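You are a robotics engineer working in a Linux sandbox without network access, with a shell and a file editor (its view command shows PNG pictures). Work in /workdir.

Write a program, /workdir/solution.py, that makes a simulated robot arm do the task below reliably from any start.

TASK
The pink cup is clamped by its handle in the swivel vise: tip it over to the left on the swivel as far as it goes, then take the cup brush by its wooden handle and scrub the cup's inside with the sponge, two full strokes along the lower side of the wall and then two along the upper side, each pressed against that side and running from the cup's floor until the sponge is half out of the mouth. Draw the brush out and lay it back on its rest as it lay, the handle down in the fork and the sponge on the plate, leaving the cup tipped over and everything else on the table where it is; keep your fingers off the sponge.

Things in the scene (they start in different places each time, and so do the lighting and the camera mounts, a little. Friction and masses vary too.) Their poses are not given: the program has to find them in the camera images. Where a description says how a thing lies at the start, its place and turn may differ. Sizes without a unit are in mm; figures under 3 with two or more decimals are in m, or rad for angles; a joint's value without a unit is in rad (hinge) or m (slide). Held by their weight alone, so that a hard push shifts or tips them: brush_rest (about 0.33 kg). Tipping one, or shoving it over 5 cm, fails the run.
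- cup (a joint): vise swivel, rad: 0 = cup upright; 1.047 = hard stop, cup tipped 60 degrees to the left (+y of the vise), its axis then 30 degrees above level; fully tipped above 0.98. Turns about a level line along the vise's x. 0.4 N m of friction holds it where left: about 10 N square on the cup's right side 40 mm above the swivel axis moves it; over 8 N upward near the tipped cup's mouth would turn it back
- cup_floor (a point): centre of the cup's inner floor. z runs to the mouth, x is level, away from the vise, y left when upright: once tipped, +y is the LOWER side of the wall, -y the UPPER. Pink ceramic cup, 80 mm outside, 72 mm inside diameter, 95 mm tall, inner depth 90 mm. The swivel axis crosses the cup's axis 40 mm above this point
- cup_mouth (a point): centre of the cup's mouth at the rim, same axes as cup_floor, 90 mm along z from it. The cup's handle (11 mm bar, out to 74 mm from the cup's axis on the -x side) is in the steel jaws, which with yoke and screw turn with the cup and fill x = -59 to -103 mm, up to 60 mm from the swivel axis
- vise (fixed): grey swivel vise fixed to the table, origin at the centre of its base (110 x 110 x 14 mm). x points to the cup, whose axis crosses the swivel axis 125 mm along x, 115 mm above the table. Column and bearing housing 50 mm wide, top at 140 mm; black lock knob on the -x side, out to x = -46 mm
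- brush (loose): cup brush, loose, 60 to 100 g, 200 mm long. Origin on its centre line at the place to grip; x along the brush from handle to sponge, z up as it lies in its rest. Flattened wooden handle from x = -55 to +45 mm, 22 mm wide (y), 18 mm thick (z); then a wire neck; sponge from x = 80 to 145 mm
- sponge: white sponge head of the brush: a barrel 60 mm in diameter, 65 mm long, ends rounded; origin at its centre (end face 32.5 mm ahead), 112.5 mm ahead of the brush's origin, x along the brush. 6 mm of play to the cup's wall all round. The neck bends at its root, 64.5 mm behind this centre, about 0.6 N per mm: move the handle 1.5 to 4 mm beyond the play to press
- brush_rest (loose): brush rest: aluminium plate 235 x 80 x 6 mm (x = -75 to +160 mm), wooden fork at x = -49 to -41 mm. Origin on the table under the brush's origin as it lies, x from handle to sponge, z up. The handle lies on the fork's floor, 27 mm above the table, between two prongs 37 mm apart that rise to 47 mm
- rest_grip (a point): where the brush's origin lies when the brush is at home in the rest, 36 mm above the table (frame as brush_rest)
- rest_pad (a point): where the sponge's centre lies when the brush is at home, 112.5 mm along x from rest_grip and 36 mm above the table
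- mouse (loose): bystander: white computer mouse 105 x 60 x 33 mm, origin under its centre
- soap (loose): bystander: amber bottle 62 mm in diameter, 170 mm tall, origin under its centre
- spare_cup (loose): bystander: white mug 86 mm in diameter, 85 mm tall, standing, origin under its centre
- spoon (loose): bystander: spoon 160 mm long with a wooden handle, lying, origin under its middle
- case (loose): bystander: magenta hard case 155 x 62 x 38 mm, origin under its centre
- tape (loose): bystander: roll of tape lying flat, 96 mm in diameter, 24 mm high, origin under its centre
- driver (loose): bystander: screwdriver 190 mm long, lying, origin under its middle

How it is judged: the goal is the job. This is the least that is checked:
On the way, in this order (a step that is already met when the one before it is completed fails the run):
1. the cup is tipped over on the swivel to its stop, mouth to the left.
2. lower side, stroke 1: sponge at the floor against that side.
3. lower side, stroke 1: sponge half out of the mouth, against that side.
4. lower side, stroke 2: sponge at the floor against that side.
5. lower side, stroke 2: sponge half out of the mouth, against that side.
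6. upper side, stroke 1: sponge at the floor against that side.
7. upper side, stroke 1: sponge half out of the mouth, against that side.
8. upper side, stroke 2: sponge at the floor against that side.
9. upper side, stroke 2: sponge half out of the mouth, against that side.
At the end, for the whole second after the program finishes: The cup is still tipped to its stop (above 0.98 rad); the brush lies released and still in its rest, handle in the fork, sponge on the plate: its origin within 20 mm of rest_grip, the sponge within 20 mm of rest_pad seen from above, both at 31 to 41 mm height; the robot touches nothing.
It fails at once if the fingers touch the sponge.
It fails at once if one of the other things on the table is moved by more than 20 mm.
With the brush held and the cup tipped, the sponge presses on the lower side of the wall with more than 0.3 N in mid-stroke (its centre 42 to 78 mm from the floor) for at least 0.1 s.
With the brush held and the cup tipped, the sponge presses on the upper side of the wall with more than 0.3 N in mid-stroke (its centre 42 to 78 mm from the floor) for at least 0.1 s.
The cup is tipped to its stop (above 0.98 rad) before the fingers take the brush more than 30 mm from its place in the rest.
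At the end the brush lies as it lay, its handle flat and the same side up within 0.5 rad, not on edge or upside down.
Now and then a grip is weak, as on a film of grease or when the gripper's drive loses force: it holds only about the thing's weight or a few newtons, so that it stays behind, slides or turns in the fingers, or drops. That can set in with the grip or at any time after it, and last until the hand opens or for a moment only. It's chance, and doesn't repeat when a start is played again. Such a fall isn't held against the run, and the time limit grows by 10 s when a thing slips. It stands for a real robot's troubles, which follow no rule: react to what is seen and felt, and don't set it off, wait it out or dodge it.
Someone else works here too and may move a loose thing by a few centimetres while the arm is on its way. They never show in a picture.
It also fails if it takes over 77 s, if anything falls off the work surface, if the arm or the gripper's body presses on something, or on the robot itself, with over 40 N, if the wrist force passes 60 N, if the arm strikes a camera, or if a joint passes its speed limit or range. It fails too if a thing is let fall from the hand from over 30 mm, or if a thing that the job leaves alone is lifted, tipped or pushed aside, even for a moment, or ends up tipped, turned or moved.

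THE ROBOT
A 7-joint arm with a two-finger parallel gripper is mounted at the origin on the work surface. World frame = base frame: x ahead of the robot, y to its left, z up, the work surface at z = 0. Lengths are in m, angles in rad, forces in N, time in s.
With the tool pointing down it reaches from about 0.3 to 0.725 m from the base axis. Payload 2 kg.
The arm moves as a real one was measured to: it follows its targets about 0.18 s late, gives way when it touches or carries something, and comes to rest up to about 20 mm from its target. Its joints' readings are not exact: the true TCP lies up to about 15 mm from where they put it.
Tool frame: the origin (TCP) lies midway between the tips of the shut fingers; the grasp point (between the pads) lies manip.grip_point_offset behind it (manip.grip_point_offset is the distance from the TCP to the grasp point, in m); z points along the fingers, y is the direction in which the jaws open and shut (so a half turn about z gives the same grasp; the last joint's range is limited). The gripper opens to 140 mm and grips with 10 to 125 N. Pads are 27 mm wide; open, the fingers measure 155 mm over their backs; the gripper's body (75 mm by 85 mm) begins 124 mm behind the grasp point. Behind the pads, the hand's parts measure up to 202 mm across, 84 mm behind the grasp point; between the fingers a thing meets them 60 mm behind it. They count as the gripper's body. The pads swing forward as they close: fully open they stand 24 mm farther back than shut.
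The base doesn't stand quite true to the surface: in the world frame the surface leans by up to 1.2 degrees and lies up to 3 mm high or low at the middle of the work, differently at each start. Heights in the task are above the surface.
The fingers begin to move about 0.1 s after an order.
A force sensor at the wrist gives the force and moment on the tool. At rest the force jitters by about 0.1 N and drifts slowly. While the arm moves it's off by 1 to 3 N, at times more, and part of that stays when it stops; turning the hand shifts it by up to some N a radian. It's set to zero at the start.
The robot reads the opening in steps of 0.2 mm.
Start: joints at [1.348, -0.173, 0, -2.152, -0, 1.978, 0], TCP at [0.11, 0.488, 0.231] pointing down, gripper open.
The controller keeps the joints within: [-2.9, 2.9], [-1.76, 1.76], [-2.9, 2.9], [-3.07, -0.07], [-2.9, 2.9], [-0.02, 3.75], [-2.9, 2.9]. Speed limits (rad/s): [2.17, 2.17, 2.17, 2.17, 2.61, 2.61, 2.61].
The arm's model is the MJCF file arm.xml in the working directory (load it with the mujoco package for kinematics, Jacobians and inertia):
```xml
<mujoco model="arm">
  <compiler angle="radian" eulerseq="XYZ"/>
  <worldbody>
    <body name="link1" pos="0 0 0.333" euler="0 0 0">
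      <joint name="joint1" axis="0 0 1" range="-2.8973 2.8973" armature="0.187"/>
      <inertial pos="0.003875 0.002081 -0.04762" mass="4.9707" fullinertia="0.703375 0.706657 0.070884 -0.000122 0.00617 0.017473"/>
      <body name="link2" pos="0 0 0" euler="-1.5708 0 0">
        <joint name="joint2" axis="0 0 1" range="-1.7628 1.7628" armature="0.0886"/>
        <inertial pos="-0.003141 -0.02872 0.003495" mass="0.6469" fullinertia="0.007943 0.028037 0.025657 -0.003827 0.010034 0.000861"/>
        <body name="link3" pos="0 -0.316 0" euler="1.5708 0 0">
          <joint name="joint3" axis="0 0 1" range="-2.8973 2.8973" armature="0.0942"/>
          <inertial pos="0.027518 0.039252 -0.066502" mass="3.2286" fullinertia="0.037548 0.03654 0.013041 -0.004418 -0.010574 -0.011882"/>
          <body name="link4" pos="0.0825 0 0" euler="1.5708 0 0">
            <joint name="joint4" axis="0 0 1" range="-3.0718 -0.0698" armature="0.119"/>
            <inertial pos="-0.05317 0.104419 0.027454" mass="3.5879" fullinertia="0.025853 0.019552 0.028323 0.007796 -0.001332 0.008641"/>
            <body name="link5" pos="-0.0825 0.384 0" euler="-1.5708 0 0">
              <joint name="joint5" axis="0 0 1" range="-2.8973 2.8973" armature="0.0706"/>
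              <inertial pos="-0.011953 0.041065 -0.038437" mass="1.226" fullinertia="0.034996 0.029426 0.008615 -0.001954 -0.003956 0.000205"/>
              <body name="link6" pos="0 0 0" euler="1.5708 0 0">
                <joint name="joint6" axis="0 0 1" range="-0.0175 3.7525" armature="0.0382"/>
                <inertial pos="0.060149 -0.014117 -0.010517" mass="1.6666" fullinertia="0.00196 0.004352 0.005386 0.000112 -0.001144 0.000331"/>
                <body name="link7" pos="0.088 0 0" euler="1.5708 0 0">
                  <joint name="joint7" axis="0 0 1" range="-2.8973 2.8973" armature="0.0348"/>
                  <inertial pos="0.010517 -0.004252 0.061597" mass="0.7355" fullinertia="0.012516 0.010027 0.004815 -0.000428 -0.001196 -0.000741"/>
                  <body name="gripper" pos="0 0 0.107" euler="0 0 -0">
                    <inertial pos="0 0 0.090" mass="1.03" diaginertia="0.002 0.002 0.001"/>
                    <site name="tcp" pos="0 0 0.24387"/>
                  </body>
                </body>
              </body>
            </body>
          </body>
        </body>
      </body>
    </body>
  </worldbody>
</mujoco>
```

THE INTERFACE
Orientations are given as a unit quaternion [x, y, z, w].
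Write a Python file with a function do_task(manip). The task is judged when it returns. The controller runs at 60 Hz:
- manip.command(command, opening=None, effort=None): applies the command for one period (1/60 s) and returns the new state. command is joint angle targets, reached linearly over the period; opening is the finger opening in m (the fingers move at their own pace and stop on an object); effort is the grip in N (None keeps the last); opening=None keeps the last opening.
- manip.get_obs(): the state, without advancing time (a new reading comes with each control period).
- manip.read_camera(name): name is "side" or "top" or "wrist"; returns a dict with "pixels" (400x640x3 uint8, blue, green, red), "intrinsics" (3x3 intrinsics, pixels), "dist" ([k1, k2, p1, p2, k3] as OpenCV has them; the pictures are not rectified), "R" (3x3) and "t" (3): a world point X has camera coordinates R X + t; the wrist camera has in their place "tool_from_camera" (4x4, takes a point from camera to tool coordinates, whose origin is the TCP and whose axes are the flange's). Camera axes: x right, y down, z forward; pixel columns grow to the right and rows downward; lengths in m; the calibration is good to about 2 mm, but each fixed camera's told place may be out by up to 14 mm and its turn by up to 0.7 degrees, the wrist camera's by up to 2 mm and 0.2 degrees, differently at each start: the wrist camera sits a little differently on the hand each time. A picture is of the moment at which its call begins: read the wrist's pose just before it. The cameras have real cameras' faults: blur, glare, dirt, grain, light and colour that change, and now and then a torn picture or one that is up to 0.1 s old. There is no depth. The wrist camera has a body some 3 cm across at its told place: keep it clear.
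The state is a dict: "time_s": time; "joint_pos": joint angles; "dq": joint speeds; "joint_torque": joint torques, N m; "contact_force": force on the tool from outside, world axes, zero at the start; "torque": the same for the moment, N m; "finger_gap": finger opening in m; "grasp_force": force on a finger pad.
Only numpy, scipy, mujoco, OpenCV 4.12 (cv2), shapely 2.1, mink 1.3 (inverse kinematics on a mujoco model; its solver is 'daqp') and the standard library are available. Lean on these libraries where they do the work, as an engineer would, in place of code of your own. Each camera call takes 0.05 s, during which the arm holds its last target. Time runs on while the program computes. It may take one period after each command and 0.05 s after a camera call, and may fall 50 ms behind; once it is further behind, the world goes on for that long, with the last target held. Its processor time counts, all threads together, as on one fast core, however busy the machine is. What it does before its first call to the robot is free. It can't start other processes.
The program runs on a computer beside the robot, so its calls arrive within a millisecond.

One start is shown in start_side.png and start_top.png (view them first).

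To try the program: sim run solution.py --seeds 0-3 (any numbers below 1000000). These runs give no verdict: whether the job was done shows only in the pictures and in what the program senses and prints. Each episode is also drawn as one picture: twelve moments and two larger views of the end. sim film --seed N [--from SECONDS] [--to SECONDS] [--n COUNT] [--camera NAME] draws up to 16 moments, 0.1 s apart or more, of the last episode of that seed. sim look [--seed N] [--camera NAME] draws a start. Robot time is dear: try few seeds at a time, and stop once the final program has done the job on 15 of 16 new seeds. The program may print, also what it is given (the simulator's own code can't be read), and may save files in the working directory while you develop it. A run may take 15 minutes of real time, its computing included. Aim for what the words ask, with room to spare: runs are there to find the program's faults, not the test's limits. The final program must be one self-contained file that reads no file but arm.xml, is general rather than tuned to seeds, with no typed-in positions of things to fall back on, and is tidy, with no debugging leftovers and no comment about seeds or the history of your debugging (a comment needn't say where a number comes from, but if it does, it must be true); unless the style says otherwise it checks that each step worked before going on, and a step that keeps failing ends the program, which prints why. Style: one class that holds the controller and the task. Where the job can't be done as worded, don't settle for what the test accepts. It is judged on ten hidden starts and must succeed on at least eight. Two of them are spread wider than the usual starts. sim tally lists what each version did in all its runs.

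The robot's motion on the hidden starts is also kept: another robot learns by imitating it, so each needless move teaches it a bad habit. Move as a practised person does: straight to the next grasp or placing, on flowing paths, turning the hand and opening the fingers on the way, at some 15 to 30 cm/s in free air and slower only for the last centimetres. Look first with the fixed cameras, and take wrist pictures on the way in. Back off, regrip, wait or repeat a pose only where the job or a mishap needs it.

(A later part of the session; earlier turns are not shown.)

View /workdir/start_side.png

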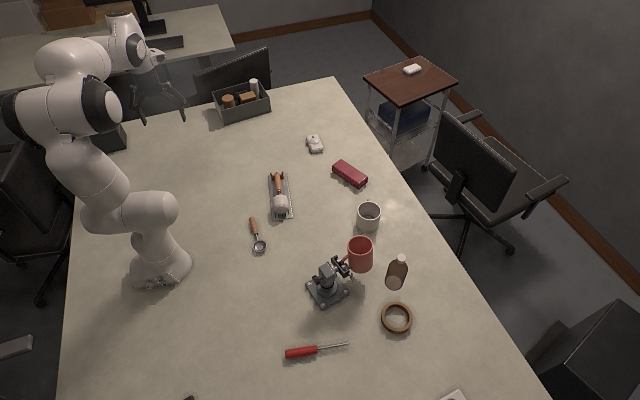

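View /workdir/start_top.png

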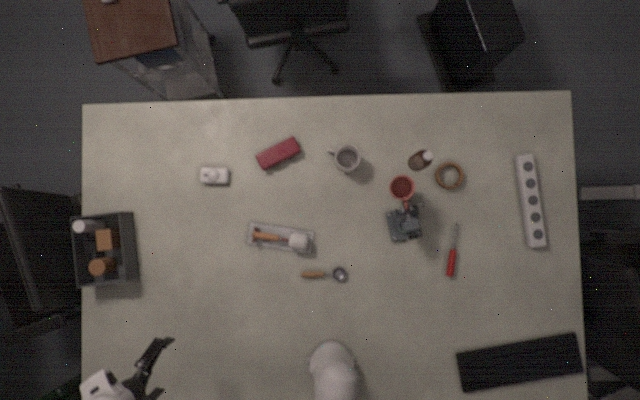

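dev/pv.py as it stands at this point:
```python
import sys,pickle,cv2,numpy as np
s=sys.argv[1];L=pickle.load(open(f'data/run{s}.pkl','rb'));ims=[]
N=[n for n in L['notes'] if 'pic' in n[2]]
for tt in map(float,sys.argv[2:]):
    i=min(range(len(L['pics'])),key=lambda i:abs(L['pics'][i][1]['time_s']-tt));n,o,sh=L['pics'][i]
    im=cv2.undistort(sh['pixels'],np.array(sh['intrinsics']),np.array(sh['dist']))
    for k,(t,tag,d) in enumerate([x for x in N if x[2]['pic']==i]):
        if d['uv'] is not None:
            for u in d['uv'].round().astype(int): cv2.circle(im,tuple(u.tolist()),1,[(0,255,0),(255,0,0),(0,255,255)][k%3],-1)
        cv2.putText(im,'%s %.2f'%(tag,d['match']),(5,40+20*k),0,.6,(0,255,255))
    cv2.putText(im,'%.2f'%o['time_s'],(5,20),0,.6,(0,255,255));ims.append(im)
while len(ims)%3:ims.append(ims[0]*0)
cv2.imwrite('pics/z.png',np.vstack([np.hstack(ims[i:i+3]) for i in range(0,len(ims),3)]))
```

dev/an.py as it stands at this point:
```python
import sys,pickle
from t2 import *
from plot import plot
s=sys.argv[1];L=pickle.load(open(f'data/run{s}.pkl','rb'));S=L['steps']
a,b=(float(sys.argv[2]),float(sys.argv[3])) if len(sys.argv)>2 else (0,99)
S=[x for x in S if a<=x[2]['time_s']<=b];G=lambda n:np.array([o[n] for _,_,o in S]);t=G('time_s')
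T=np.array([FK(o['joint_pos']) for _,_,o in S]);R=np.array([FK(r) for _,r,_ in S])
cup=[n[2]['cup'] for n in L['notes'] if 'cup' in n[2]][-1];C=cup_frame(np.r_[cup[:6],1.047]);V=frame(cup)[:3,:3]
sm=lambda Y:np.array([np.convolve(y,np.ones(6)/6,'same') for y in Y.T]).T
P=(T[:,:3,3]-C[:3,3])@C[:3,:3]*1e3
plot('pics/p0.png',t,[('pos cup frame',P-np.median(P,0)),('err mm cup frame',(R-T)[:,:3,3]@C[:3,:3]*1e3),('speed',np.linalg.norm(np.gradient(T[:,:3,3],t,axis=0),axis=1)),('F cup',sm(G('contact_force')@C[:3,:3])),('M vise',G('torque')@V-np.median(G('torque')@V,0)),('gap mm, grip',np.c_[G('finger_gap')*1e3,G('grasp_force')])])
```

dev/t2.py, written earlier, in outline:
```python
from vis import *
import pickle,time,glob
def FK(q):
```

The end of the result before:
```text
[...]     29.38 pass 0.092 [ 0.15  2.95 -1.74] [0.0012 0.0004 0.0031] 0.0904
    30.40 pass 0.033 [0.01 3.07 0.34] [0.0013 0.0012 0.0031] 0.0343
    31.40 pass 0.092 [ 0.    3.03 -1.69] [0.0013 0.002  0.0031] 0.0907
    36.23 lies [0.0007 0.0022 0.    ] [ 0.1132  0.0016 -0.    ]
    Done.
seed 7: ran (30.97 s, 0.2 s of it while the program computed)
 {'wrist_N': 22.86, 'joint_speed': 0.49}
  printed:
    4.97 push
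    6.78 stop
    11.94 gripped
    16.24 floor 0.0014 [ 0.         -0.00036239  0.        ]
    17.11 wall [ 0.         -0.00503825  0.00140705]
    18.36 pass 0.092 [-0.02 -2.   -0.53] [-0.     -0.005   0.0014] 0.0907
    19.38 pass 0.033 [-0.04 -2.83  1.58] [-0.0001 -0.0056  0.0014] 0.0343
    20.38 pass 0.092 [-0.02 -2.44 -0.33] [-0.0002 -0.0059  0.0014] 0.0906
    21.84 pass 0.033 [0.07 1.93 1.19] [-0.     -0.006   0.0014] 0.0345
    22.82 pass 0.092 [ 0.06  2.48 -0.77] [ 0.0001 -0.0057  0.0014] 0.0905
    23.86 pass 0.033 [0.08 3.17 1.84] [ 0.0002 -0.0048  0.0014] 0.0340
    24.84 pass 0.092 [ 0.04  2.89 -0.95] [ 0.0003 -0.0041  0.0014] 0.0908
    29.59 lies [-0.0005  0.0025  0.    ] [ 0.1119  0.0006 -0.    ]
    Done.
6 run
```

```bash
cd /workdir; sed -n '/push/,$p' data/run5.txt | head -60; sed -n '/gripped/,/17.90/p' data/run6.txt; python3 dev/pv.py 5 7.6 11.8 14.0 14.61 15.3 16.06; cp pics/z.png pics/z5.png; python3 dev/pv.py 6 12.3 12.75 13.0 13.5 14.2 15.4; python3 dev/an.py 5 12 18
```

View /workdir/pics/z5.png

View /workdir/pics/z.png

View /workdir/pics/p0.png

```text
    4.74 push
    6.76 stop
    7.12 cup [ 0.7062 -0.1027  0.1128  0.1489 -0.0088 -0.001   1.0404] m0.68 s90 v0.07
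    7.34 cup [ 0.7063 -0.1033  0.1148  0.1499 -0.013  -0.0002  1.0628] m0.66 s117 v0.10
    7.56 cup [ 0.706  -0.103   0.1118  0.1604 -0.0069 -0.0046  1.1251] m0.47 s99 v0.11
    7.78 cup [ 0.7064 -0.1034  0.1119  0.1546 -0.0068 -0.0045  1.1145] m0.47 s108 v0.10
    7.99 cup [ 0.7068 -0.1036  0.112   0.1486 -0.0064  0.0012  1.1059] m0.45 s105 v0.09
    9.44 brush [ 0.4052  0.1883  0.0366 -1.2097  0.0001 -0.0003  0.0018  0.001   0.0133] m0.15 s34 v0.27
    9.66 brush [ 0.3942  0.1906  0.0337 -1.1696  0.0003 -0.0003  0.0001  0.0011  0.0126] m0.20 s51 v0.18
    9.88 brush [ 0.4007  0.1878  0.0323 -1.201   0.0001  0.0012  0.0003  0.0017  0.0418] m0.52 s137 v0.12
    10.09 brush [ 0.401   0.1883  0.0378 -1.1736  0.0035  0.0004  0.0003  0.0005  0.0152] m0.52 s146 v0.12
    10.31 brush [ 0.3998  0.1881  0.0395 -1.1629  0.0007  0.      0.0001  0.0011  0.0069] m0.40 s116 v0.11
    10.53 brush [ 0.4008  0.1889  0.0397 -1.1524  0.0037  0.0008  0.0002 -0.0006 -0.0074] m0.54 s168 v0.07
    10.74 brush [ 0.4005  0.1891  0.0399 -1.153   0.0038  0.0013  0.0002 -0.0006 -0.0064] m0.55 s172 v0.07
    10.96 brush [ 0.4003  0.1891  0.0401 -1.1534  0.0041  0.0011  0.0002 -0.0008 -0.0062] m0.57 s176 v0.04
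    11.18 brush [ 0.4002  0.189   0.0401 -1.1538  0.003   0.0013  0.     -0.0008 -0.005 ] m0.56 s173 v0.04
    11.74 grip [-0.0017 -0.0005  0.014   0.4956 -0.0003] m0.58 s83 v0.00
    11.81 grip [-0.0019 -0.0005  0.0136  0.4906  0.0002] m0.58 s83 v0.00
    11.88 gripped
    11.89 grip [-0.002  -0.0005  0.0134  0.4895  0.0006] m0.59 s84 v0.00
    12.11 grip [-0.002  -0.0005  0.0134  0.4966  0.0004] m0.59 s84 v0.03
    12.32 grip [-0.002  -0.0006  0.0129  0.5031  0.0015] m0.59 s85 v0.09
    12.54 grip [-0.0019 -0.0005  0.013   0.5034  0.0017] m0.59 s85 v0.18
    12.76 grip [-0.0019 -0.0005  0.0131  0.498   0.0017] m0.59 s84 v0.20
    12.97 grip [-0.0017 -0.0003  0.0136  0.5021  0.0025] m0.50 s71 v0.21
    13.19 grip [-0.0018 -0.0003  0.0139  0.499   0.0027] m0.47 s68 v0.27
    13.41 grip [-0.002  -0.0004  0.0135  0.4929  0.0031] m0.61 s88 v0.25
    13.62 grip [-0.002  -0.0003  0.0134  0.4929  0.0029] m0.63 s91 v0.27
    14.61 floor 0.0931 [ 0.         -0.00004955  0.        ]
    14.61 grip [-0.0021 -0.0005  0.0122  0.5658 -0.0073] m0.53 s76 v0.01
    14.99 grip [-0.0022 -0.0004  0.012   0.5644 -0.0036] m0.56 s82 v0.01
    16.06 floor 0.0926 [ 0.         -0.00007349  0.        ]
    16.06 grip [-0.0021 -0.0005  0.0121  0.5657 -0.0058] m0.53 s77 v0.02
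    16.44 grip [-0.0022 -0.0004  0.012   0.5677 -0.002 ] m0.57 s83 v0.01
    17.51 floor 0.0925 [ 0.         -0.00007492  0.        ]
    17.51 grip [-0.0023 -0.0005  0.0118  0.5633 -0.006 ] m0.52 s76 v0.02
    17.88 grip [-0.002  -0.0005  0.0124  0.5692 -0.01  ] m0.50 s74 v0.01
    Stopped: the sponge does not reach the cup's floor
    LOG 1799221537473174    12.32 gripped
    12.33 grip [-0.0009 -0.0008  0.0159  0.4756  0.0083] m0.51 s87 v0.00
    12.55 grip [-0.0008 -0.0008  0.0161  0.4831  0.0072] m0.53 s94 v0.02
    12.77 grip [-0.0016 -0.0007  0.0145  0.5227  0.0058] m0.52 s75 v0.10
    12.98 grip [-0.001  -0.0006  0.0149  0.5608  0.0024] m0.46 s67 v0.18
    13.05 grip [-0.0007 -0.0006  0.0151  0.5824  0.0023] m0.49 s72 v0.20
    13.12 grip [-0.0007 -0.0005  0.0152  0.5758  0.0026] m0.51 s74 v0.20
    At 13.1 s the brush has slipped in the fingers.
    13.20 grip [-0.0009 -0.0005  0.015   0.5624  0.0035] m0.52 s75 v0.18
    13.42 grip [-0.001  -0.0006  0.0148  0.5632  0.0039] m0.53 s77 v0.10
    13.63 grip [-0.0008 -0.0006  0.015   0.5687  0.0022] m0.53 s76 v0.02
    13.63 rest [ 0.4755  0.3103  0.039  -1.3512  0.0003  0.0019] m0.79 s83 v0.02
    13.85 grip [-0.001  -0.0006  0.0148  0.5473  0.0012] m0.52 s75 v0.03
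    13.85 rest [ 0.4753  0.3106  0.0397 -1.3519  0.0003  0.0019] m0.72 s81 v0.03
    15.27 brush [ 0.4743  0.3119  0.0441 -1.3385 -0.0041 -0.0004 -0.0037  0.0001 -0.0029] m0.48 s138 v0.01
    15.48 brush [ 0.474   0.3116  0.0438 -1.3523 -0.0023  0.001  -0.0039  0.0004  0.0105] m0.51 s158 v0.03
    15.70 brush [ 0.474   0.3114  0.0421 -1.3536 -0.0031  0.0024 -0.0038  0.0007  0.0131] m0.50 s154 v0.13
    15.92 brush [ 0.4747  0.3111  0.0418 -1.3558 -0.002   0.0015 -0.0039  0.0007  0.0119] m0.54 s164 v0.11
    16.07 lies [-0.0038  0.0004  0.    ] [0.1087 0.0017 0.    ]
    16.13 brush [ 0.4756  0.3116  0.044  -1.3429 -0.0021  0.0006 -0.0036  0.0001  0.0024] m0.57 s166 v0.00
    16.35 brush [ 0.4749  0.3109  0.0403 -1.3479 -0.0032  0.0024 -0.0037  0.0007  0.0062] m0.55 s161 v0.04
    16.57 brush [ 0.4743  0.3115  0.0416 -1.3542 -0.0007  0.0028 -0.0037  0.0008  0.0114] m0.53 s163 v0.06
    16.78 brush [ 0.4739  0.3114  0.0417 -1.3528 -0.0023  0.004  -0.0037  0.001   0.01  ] m0.53 s164 v0.08
    17.00 brush [ 0.4735  0.3116  0.0422 -1.3531 -0.0031  0.0033 -0.0036  0.001   0.009 ] m0.54 s167 v0.05
    17.22 brush [ 0.4734  0.3117  0.0427 -1.353  -0.003   0.0015 -0.0037  0.0008  0.0092] m0.53 s163 v0.04
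    17.77 grip [ 0.0005 -0.0006  0.0159  0.4836  0.0067] m0.57 s84 v0.00
    17.83 grip [ 0.0004 -0.0006  0.016   0.4808  0.0069] m0.58 s86 v0.00
    17.90 gripped
```

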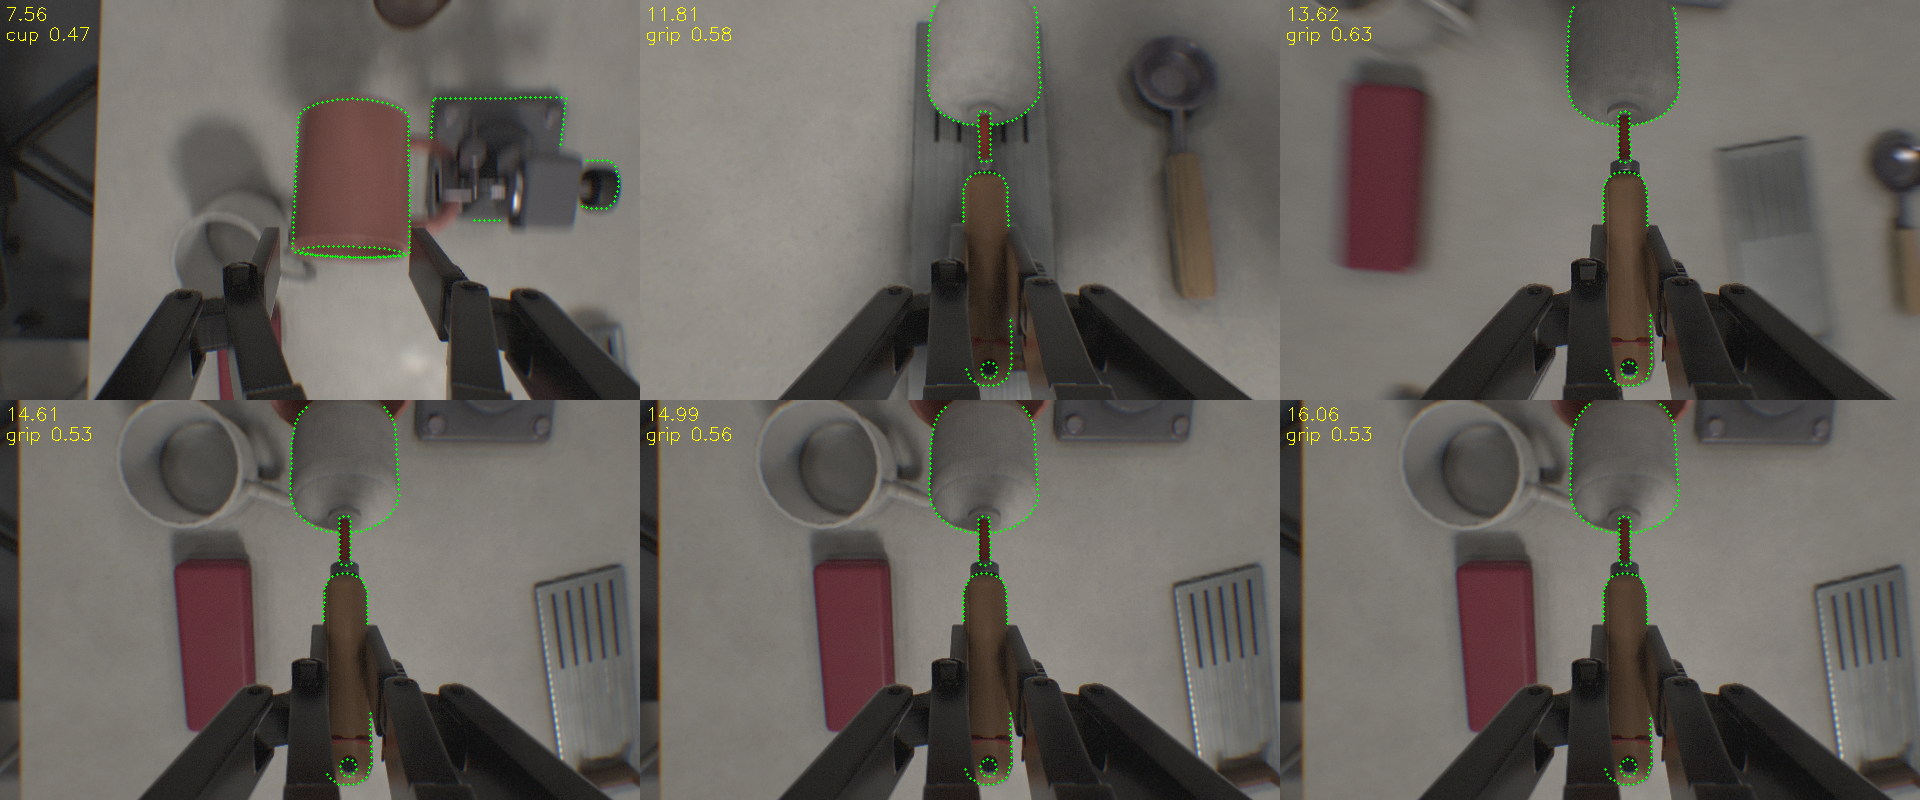

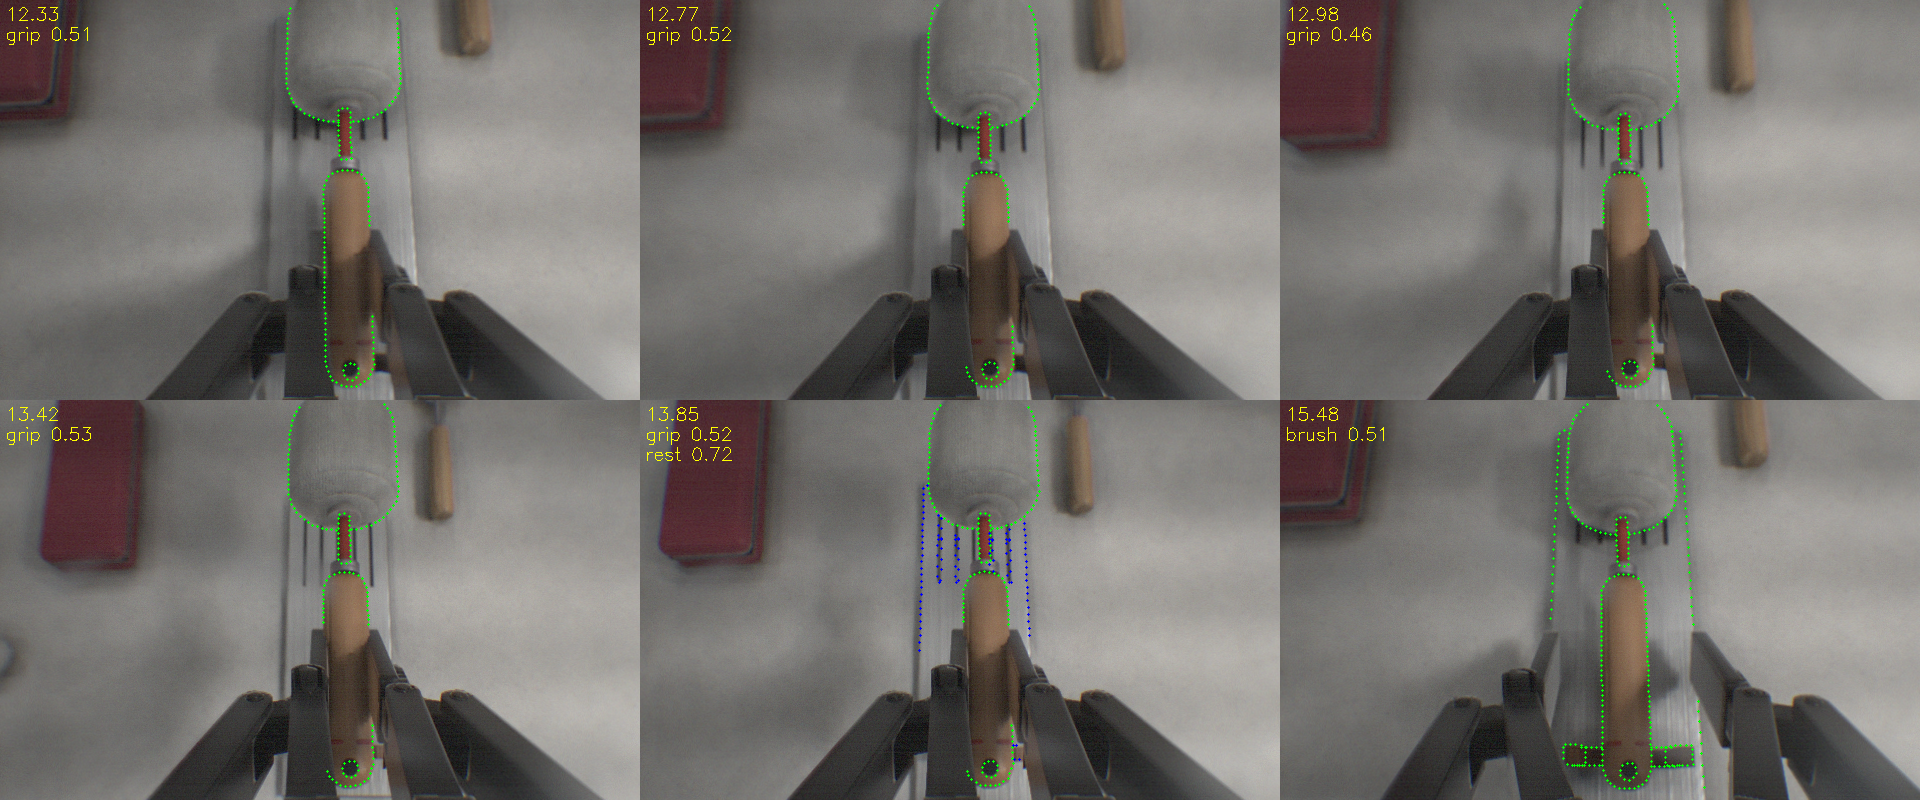

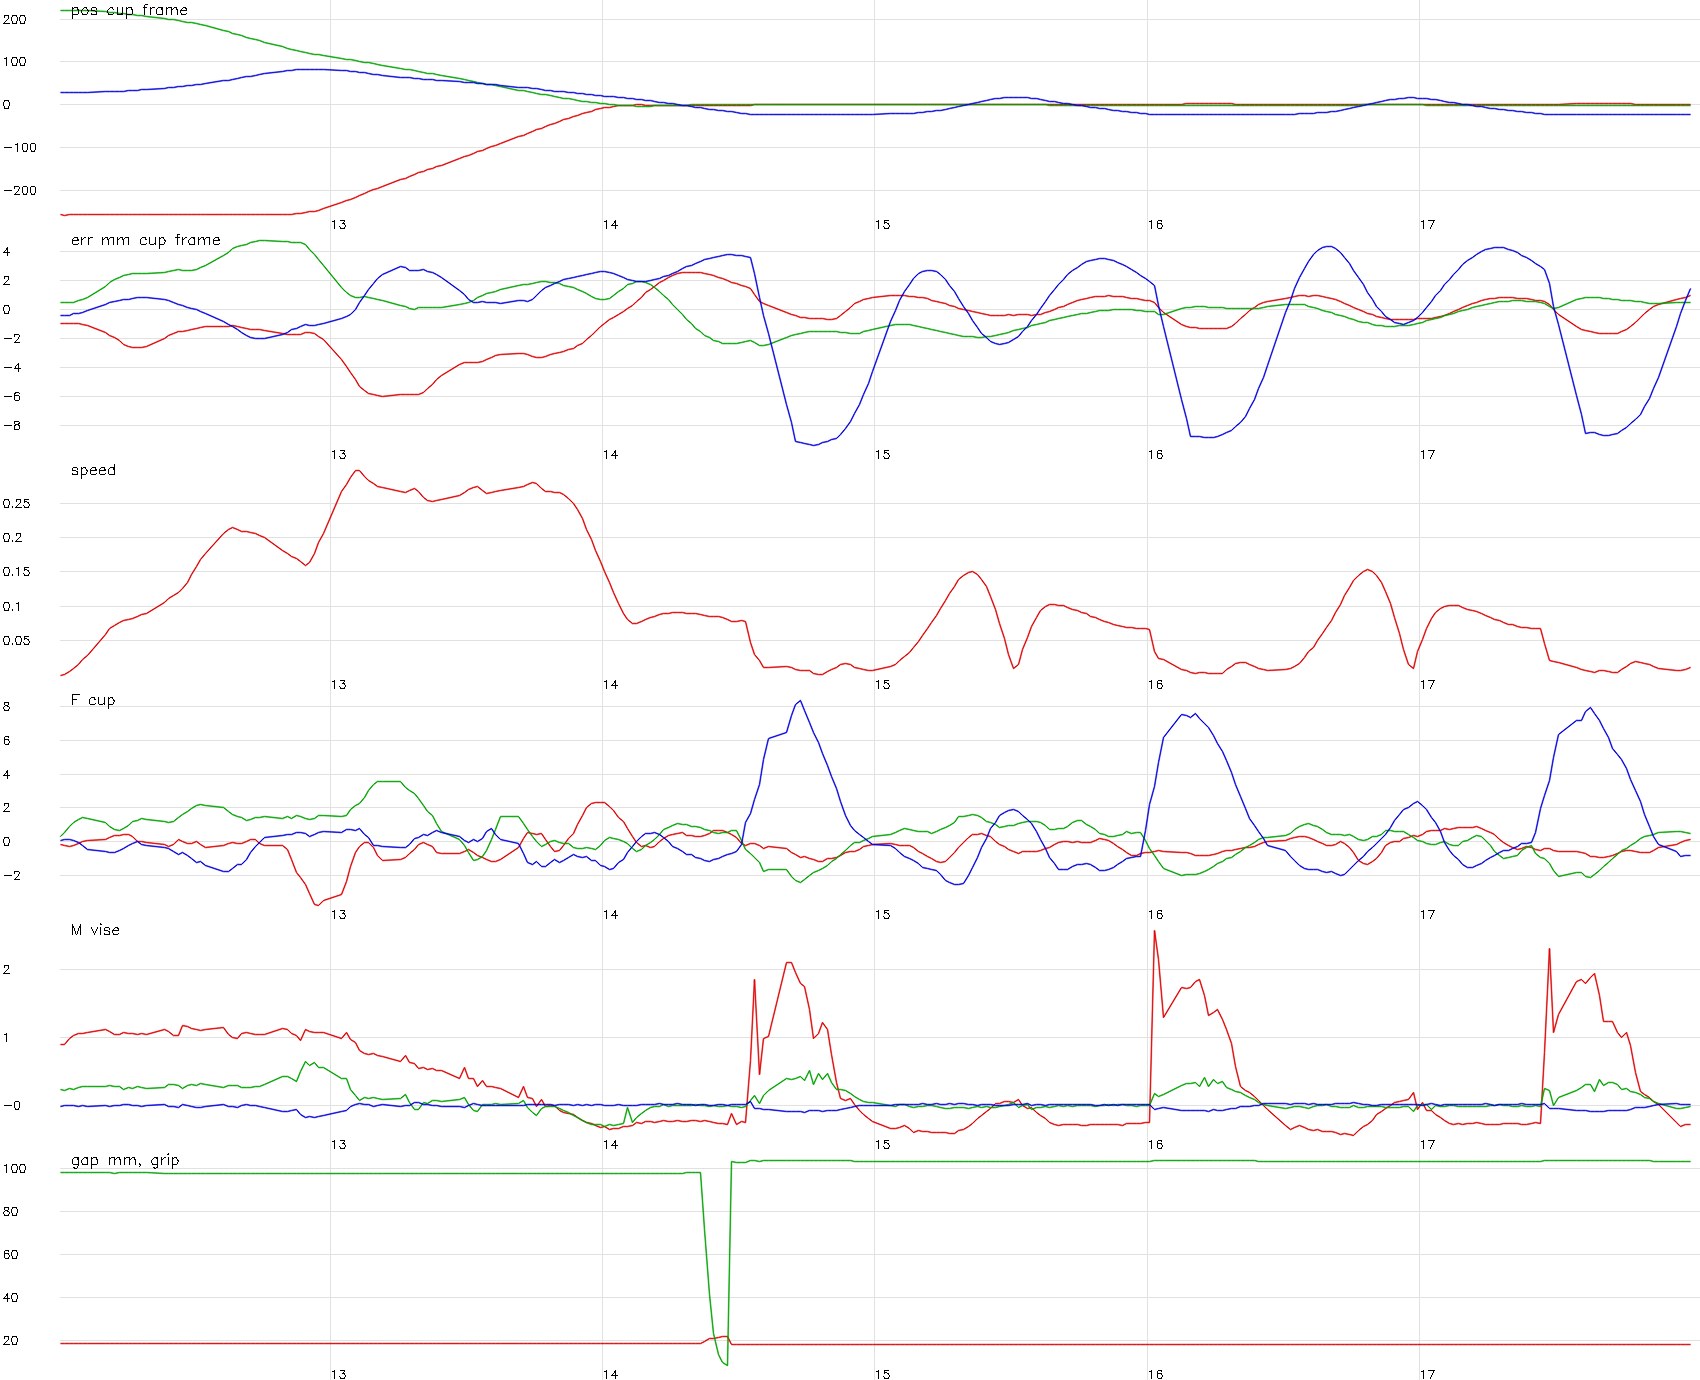

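```bash
cd /workdir; cat > dev/a5.py <<'E'
import pickle,re,sys
from t2 import *
for s in sys.argv[1:]:
    L=pickle.load(open(f'data/run{s}.pkl','rb'));N=L['notes']
    P=[n for n in N if n[1].startswith('pass')]
    if len(P)<7: continue
    cup=P[0][2]['cup'];tr=P[0][2]['grip']
    # hand y in the cup frame and force in each pass -> where the centre is
    C=cup_frame(np.r_[cup[:6],1.047]);est={1:[],-1:[]}
    for k,n in enumerate(P[-7:]):
        f=float(re.search(r'\[\s*(\S+)\s+(\S+)',n[1])[2]);Ts=[FK(o['joint_pos'])@np.diag([-1,1,-1,1.]) for _,_,o in L['steps'] if n[0]-.9<o['time_s']<n[0]]
        p=np.array([apply(np.linalg.inv(C)@T@grip_frame(tr),np.array([.1125,0,0])) for T in Ts]);m=(p[:,2]>.008)&(p[:,2]<.04)
        sd=1 if k<3 else -1;est[sd].append(p[m,1].mean()+f/600);Tm=Ts[int(np.flatnonzero(m).mean())]
    lo,up=np.mean(est[1]),np.mean(est[-1]);c=(lo+up)/2
    tg=[n[0] for n in N if n[1]=='gripped'][-1];tf=[n[0] for n in N if n[1].startswith('floor')][-1]
    free=np.median([n[2]['pose'] for n in N if n[1]=='grip' and tg+.8<n[0]<tf-.1],0)
    ts=[n[0] for n in N if n[1]=='stop'][0];cs=[n for n in N if n[1]=='cup' and n[0]>ts];out=[]
    Y=lambda cp,g:apply(np.linalg.inv(cup_frame(np.r_[cp[:6],1.047]))@Tm@grip_frame(g),np.array([.1125,0,0]))[1]
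    base=Y(cup,tr)-c
    for n in cs:
        _,o,sh=L['pics'][n[2]['pic']];T=FK(o['joint_pos']);v=make_view(sh,T);v.screens=[(finger_model(round(1000*o['finger_gap'])),T@np.diag([-1,1,-1,1.]))]
        f=fit(v,CUP_IN_VISE,np.r_[cup[:4],0,0,1.047],[.02,.02,.012,.06,.012,.012,0],[6,3,3]);out.append(f.pose)
    pre=np.median([n[2]['pose'] for n in N if n[1]=='cup' and n[0]<ts and n[2]['match']>.3],0)
    print(s,'play %.1f'%((lo-up)*500),'err now %.1f'%(c*1e3),'| raw grip %.1f'%((base-Y(cup,free))*1e3),'| fixed theta',np.round([(base-Y(p,tr))*1e3 for p in out],1),'free',np.round([(base-Y(n[2]['pose'],tr))*1e3 for n in cs],1),'pre %.1f'%((base-Y(pre,tr))*1e3),tr,free)
E
python3 dev/a5.py 1 2 3 4 6 7
```

```text
1 play 4.8 err now -2.4 | raw grip 2.8 | fixed theta [3.1 3.7 2.9 2.8 1.7] free [3.  2.6 3.7 2.4 1.7] pre 2.7 [-0.0005  0.0012  0.0153  0.5196  0.0004] [-0.0019  0.0014  0.013   0.4921 -0.0012]
2 play 4.8 err now -4.9 | raw grip 5.0 | fixed theta [5.9 4.6 4.1 3.2 4. ] free [5.8 4.2 6.8 4.6 4.8] pre 5.3 [-0.0001 -0.0004  0.015   0.438   0.0021] [-0.0016 -0.0002  0.0129  0.4146 -0.0008]
3 play 4.9 err now -4.2 | raw grip 6.2 | fixed theta [4.1 4.3 3.7 2.7 3. ] free [3.9 2.6 4.9 4.5 3.9] pre 4.9 [-0.0005  0.0003  0.015   0.5186  0.0008] [-0.002   0.0004  0.0134  0.482   0.0011]
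4 play 4.4 err now 1.0 | raw grip 4.7 | fixed theta [-1.1 -1.3 -2.  -0.2 -1.2] free [-1.3 -2.2 -0.7 -0.6 -1.4] pre -2.3 [-0.0004 -0.0001  0.0152  0.2795  0.0048] [-0.0003  0.0001  0.0161  0.2366  0.0029]
6 play 4.6 err now 1.2 | raw grip 2.9 | fixed theta [-1.7 -1.4 -1.4 -3.  -2.2] free [-1.8 -1.9 -1.2 -1.3 -0.1] pre -3.7 [ 0.0005 -0.0006  0.0152  0.5178  0.0069] [ 0.0008 -0.0005  0.0161  0.4894  0.0043]
7 play 4.6 err now -4.4 | raw grip 6.2 | fixed theta [5.8 4.7 4.8 4.4 4.1] free [5.6 5.7 5.3 4.4 4.1] pre 7.0 [-0.0003  0.0007  0.0149  0.5189  0.0004] [-0.0014  0.0007  0.0138  0.4889  0.0026]
```

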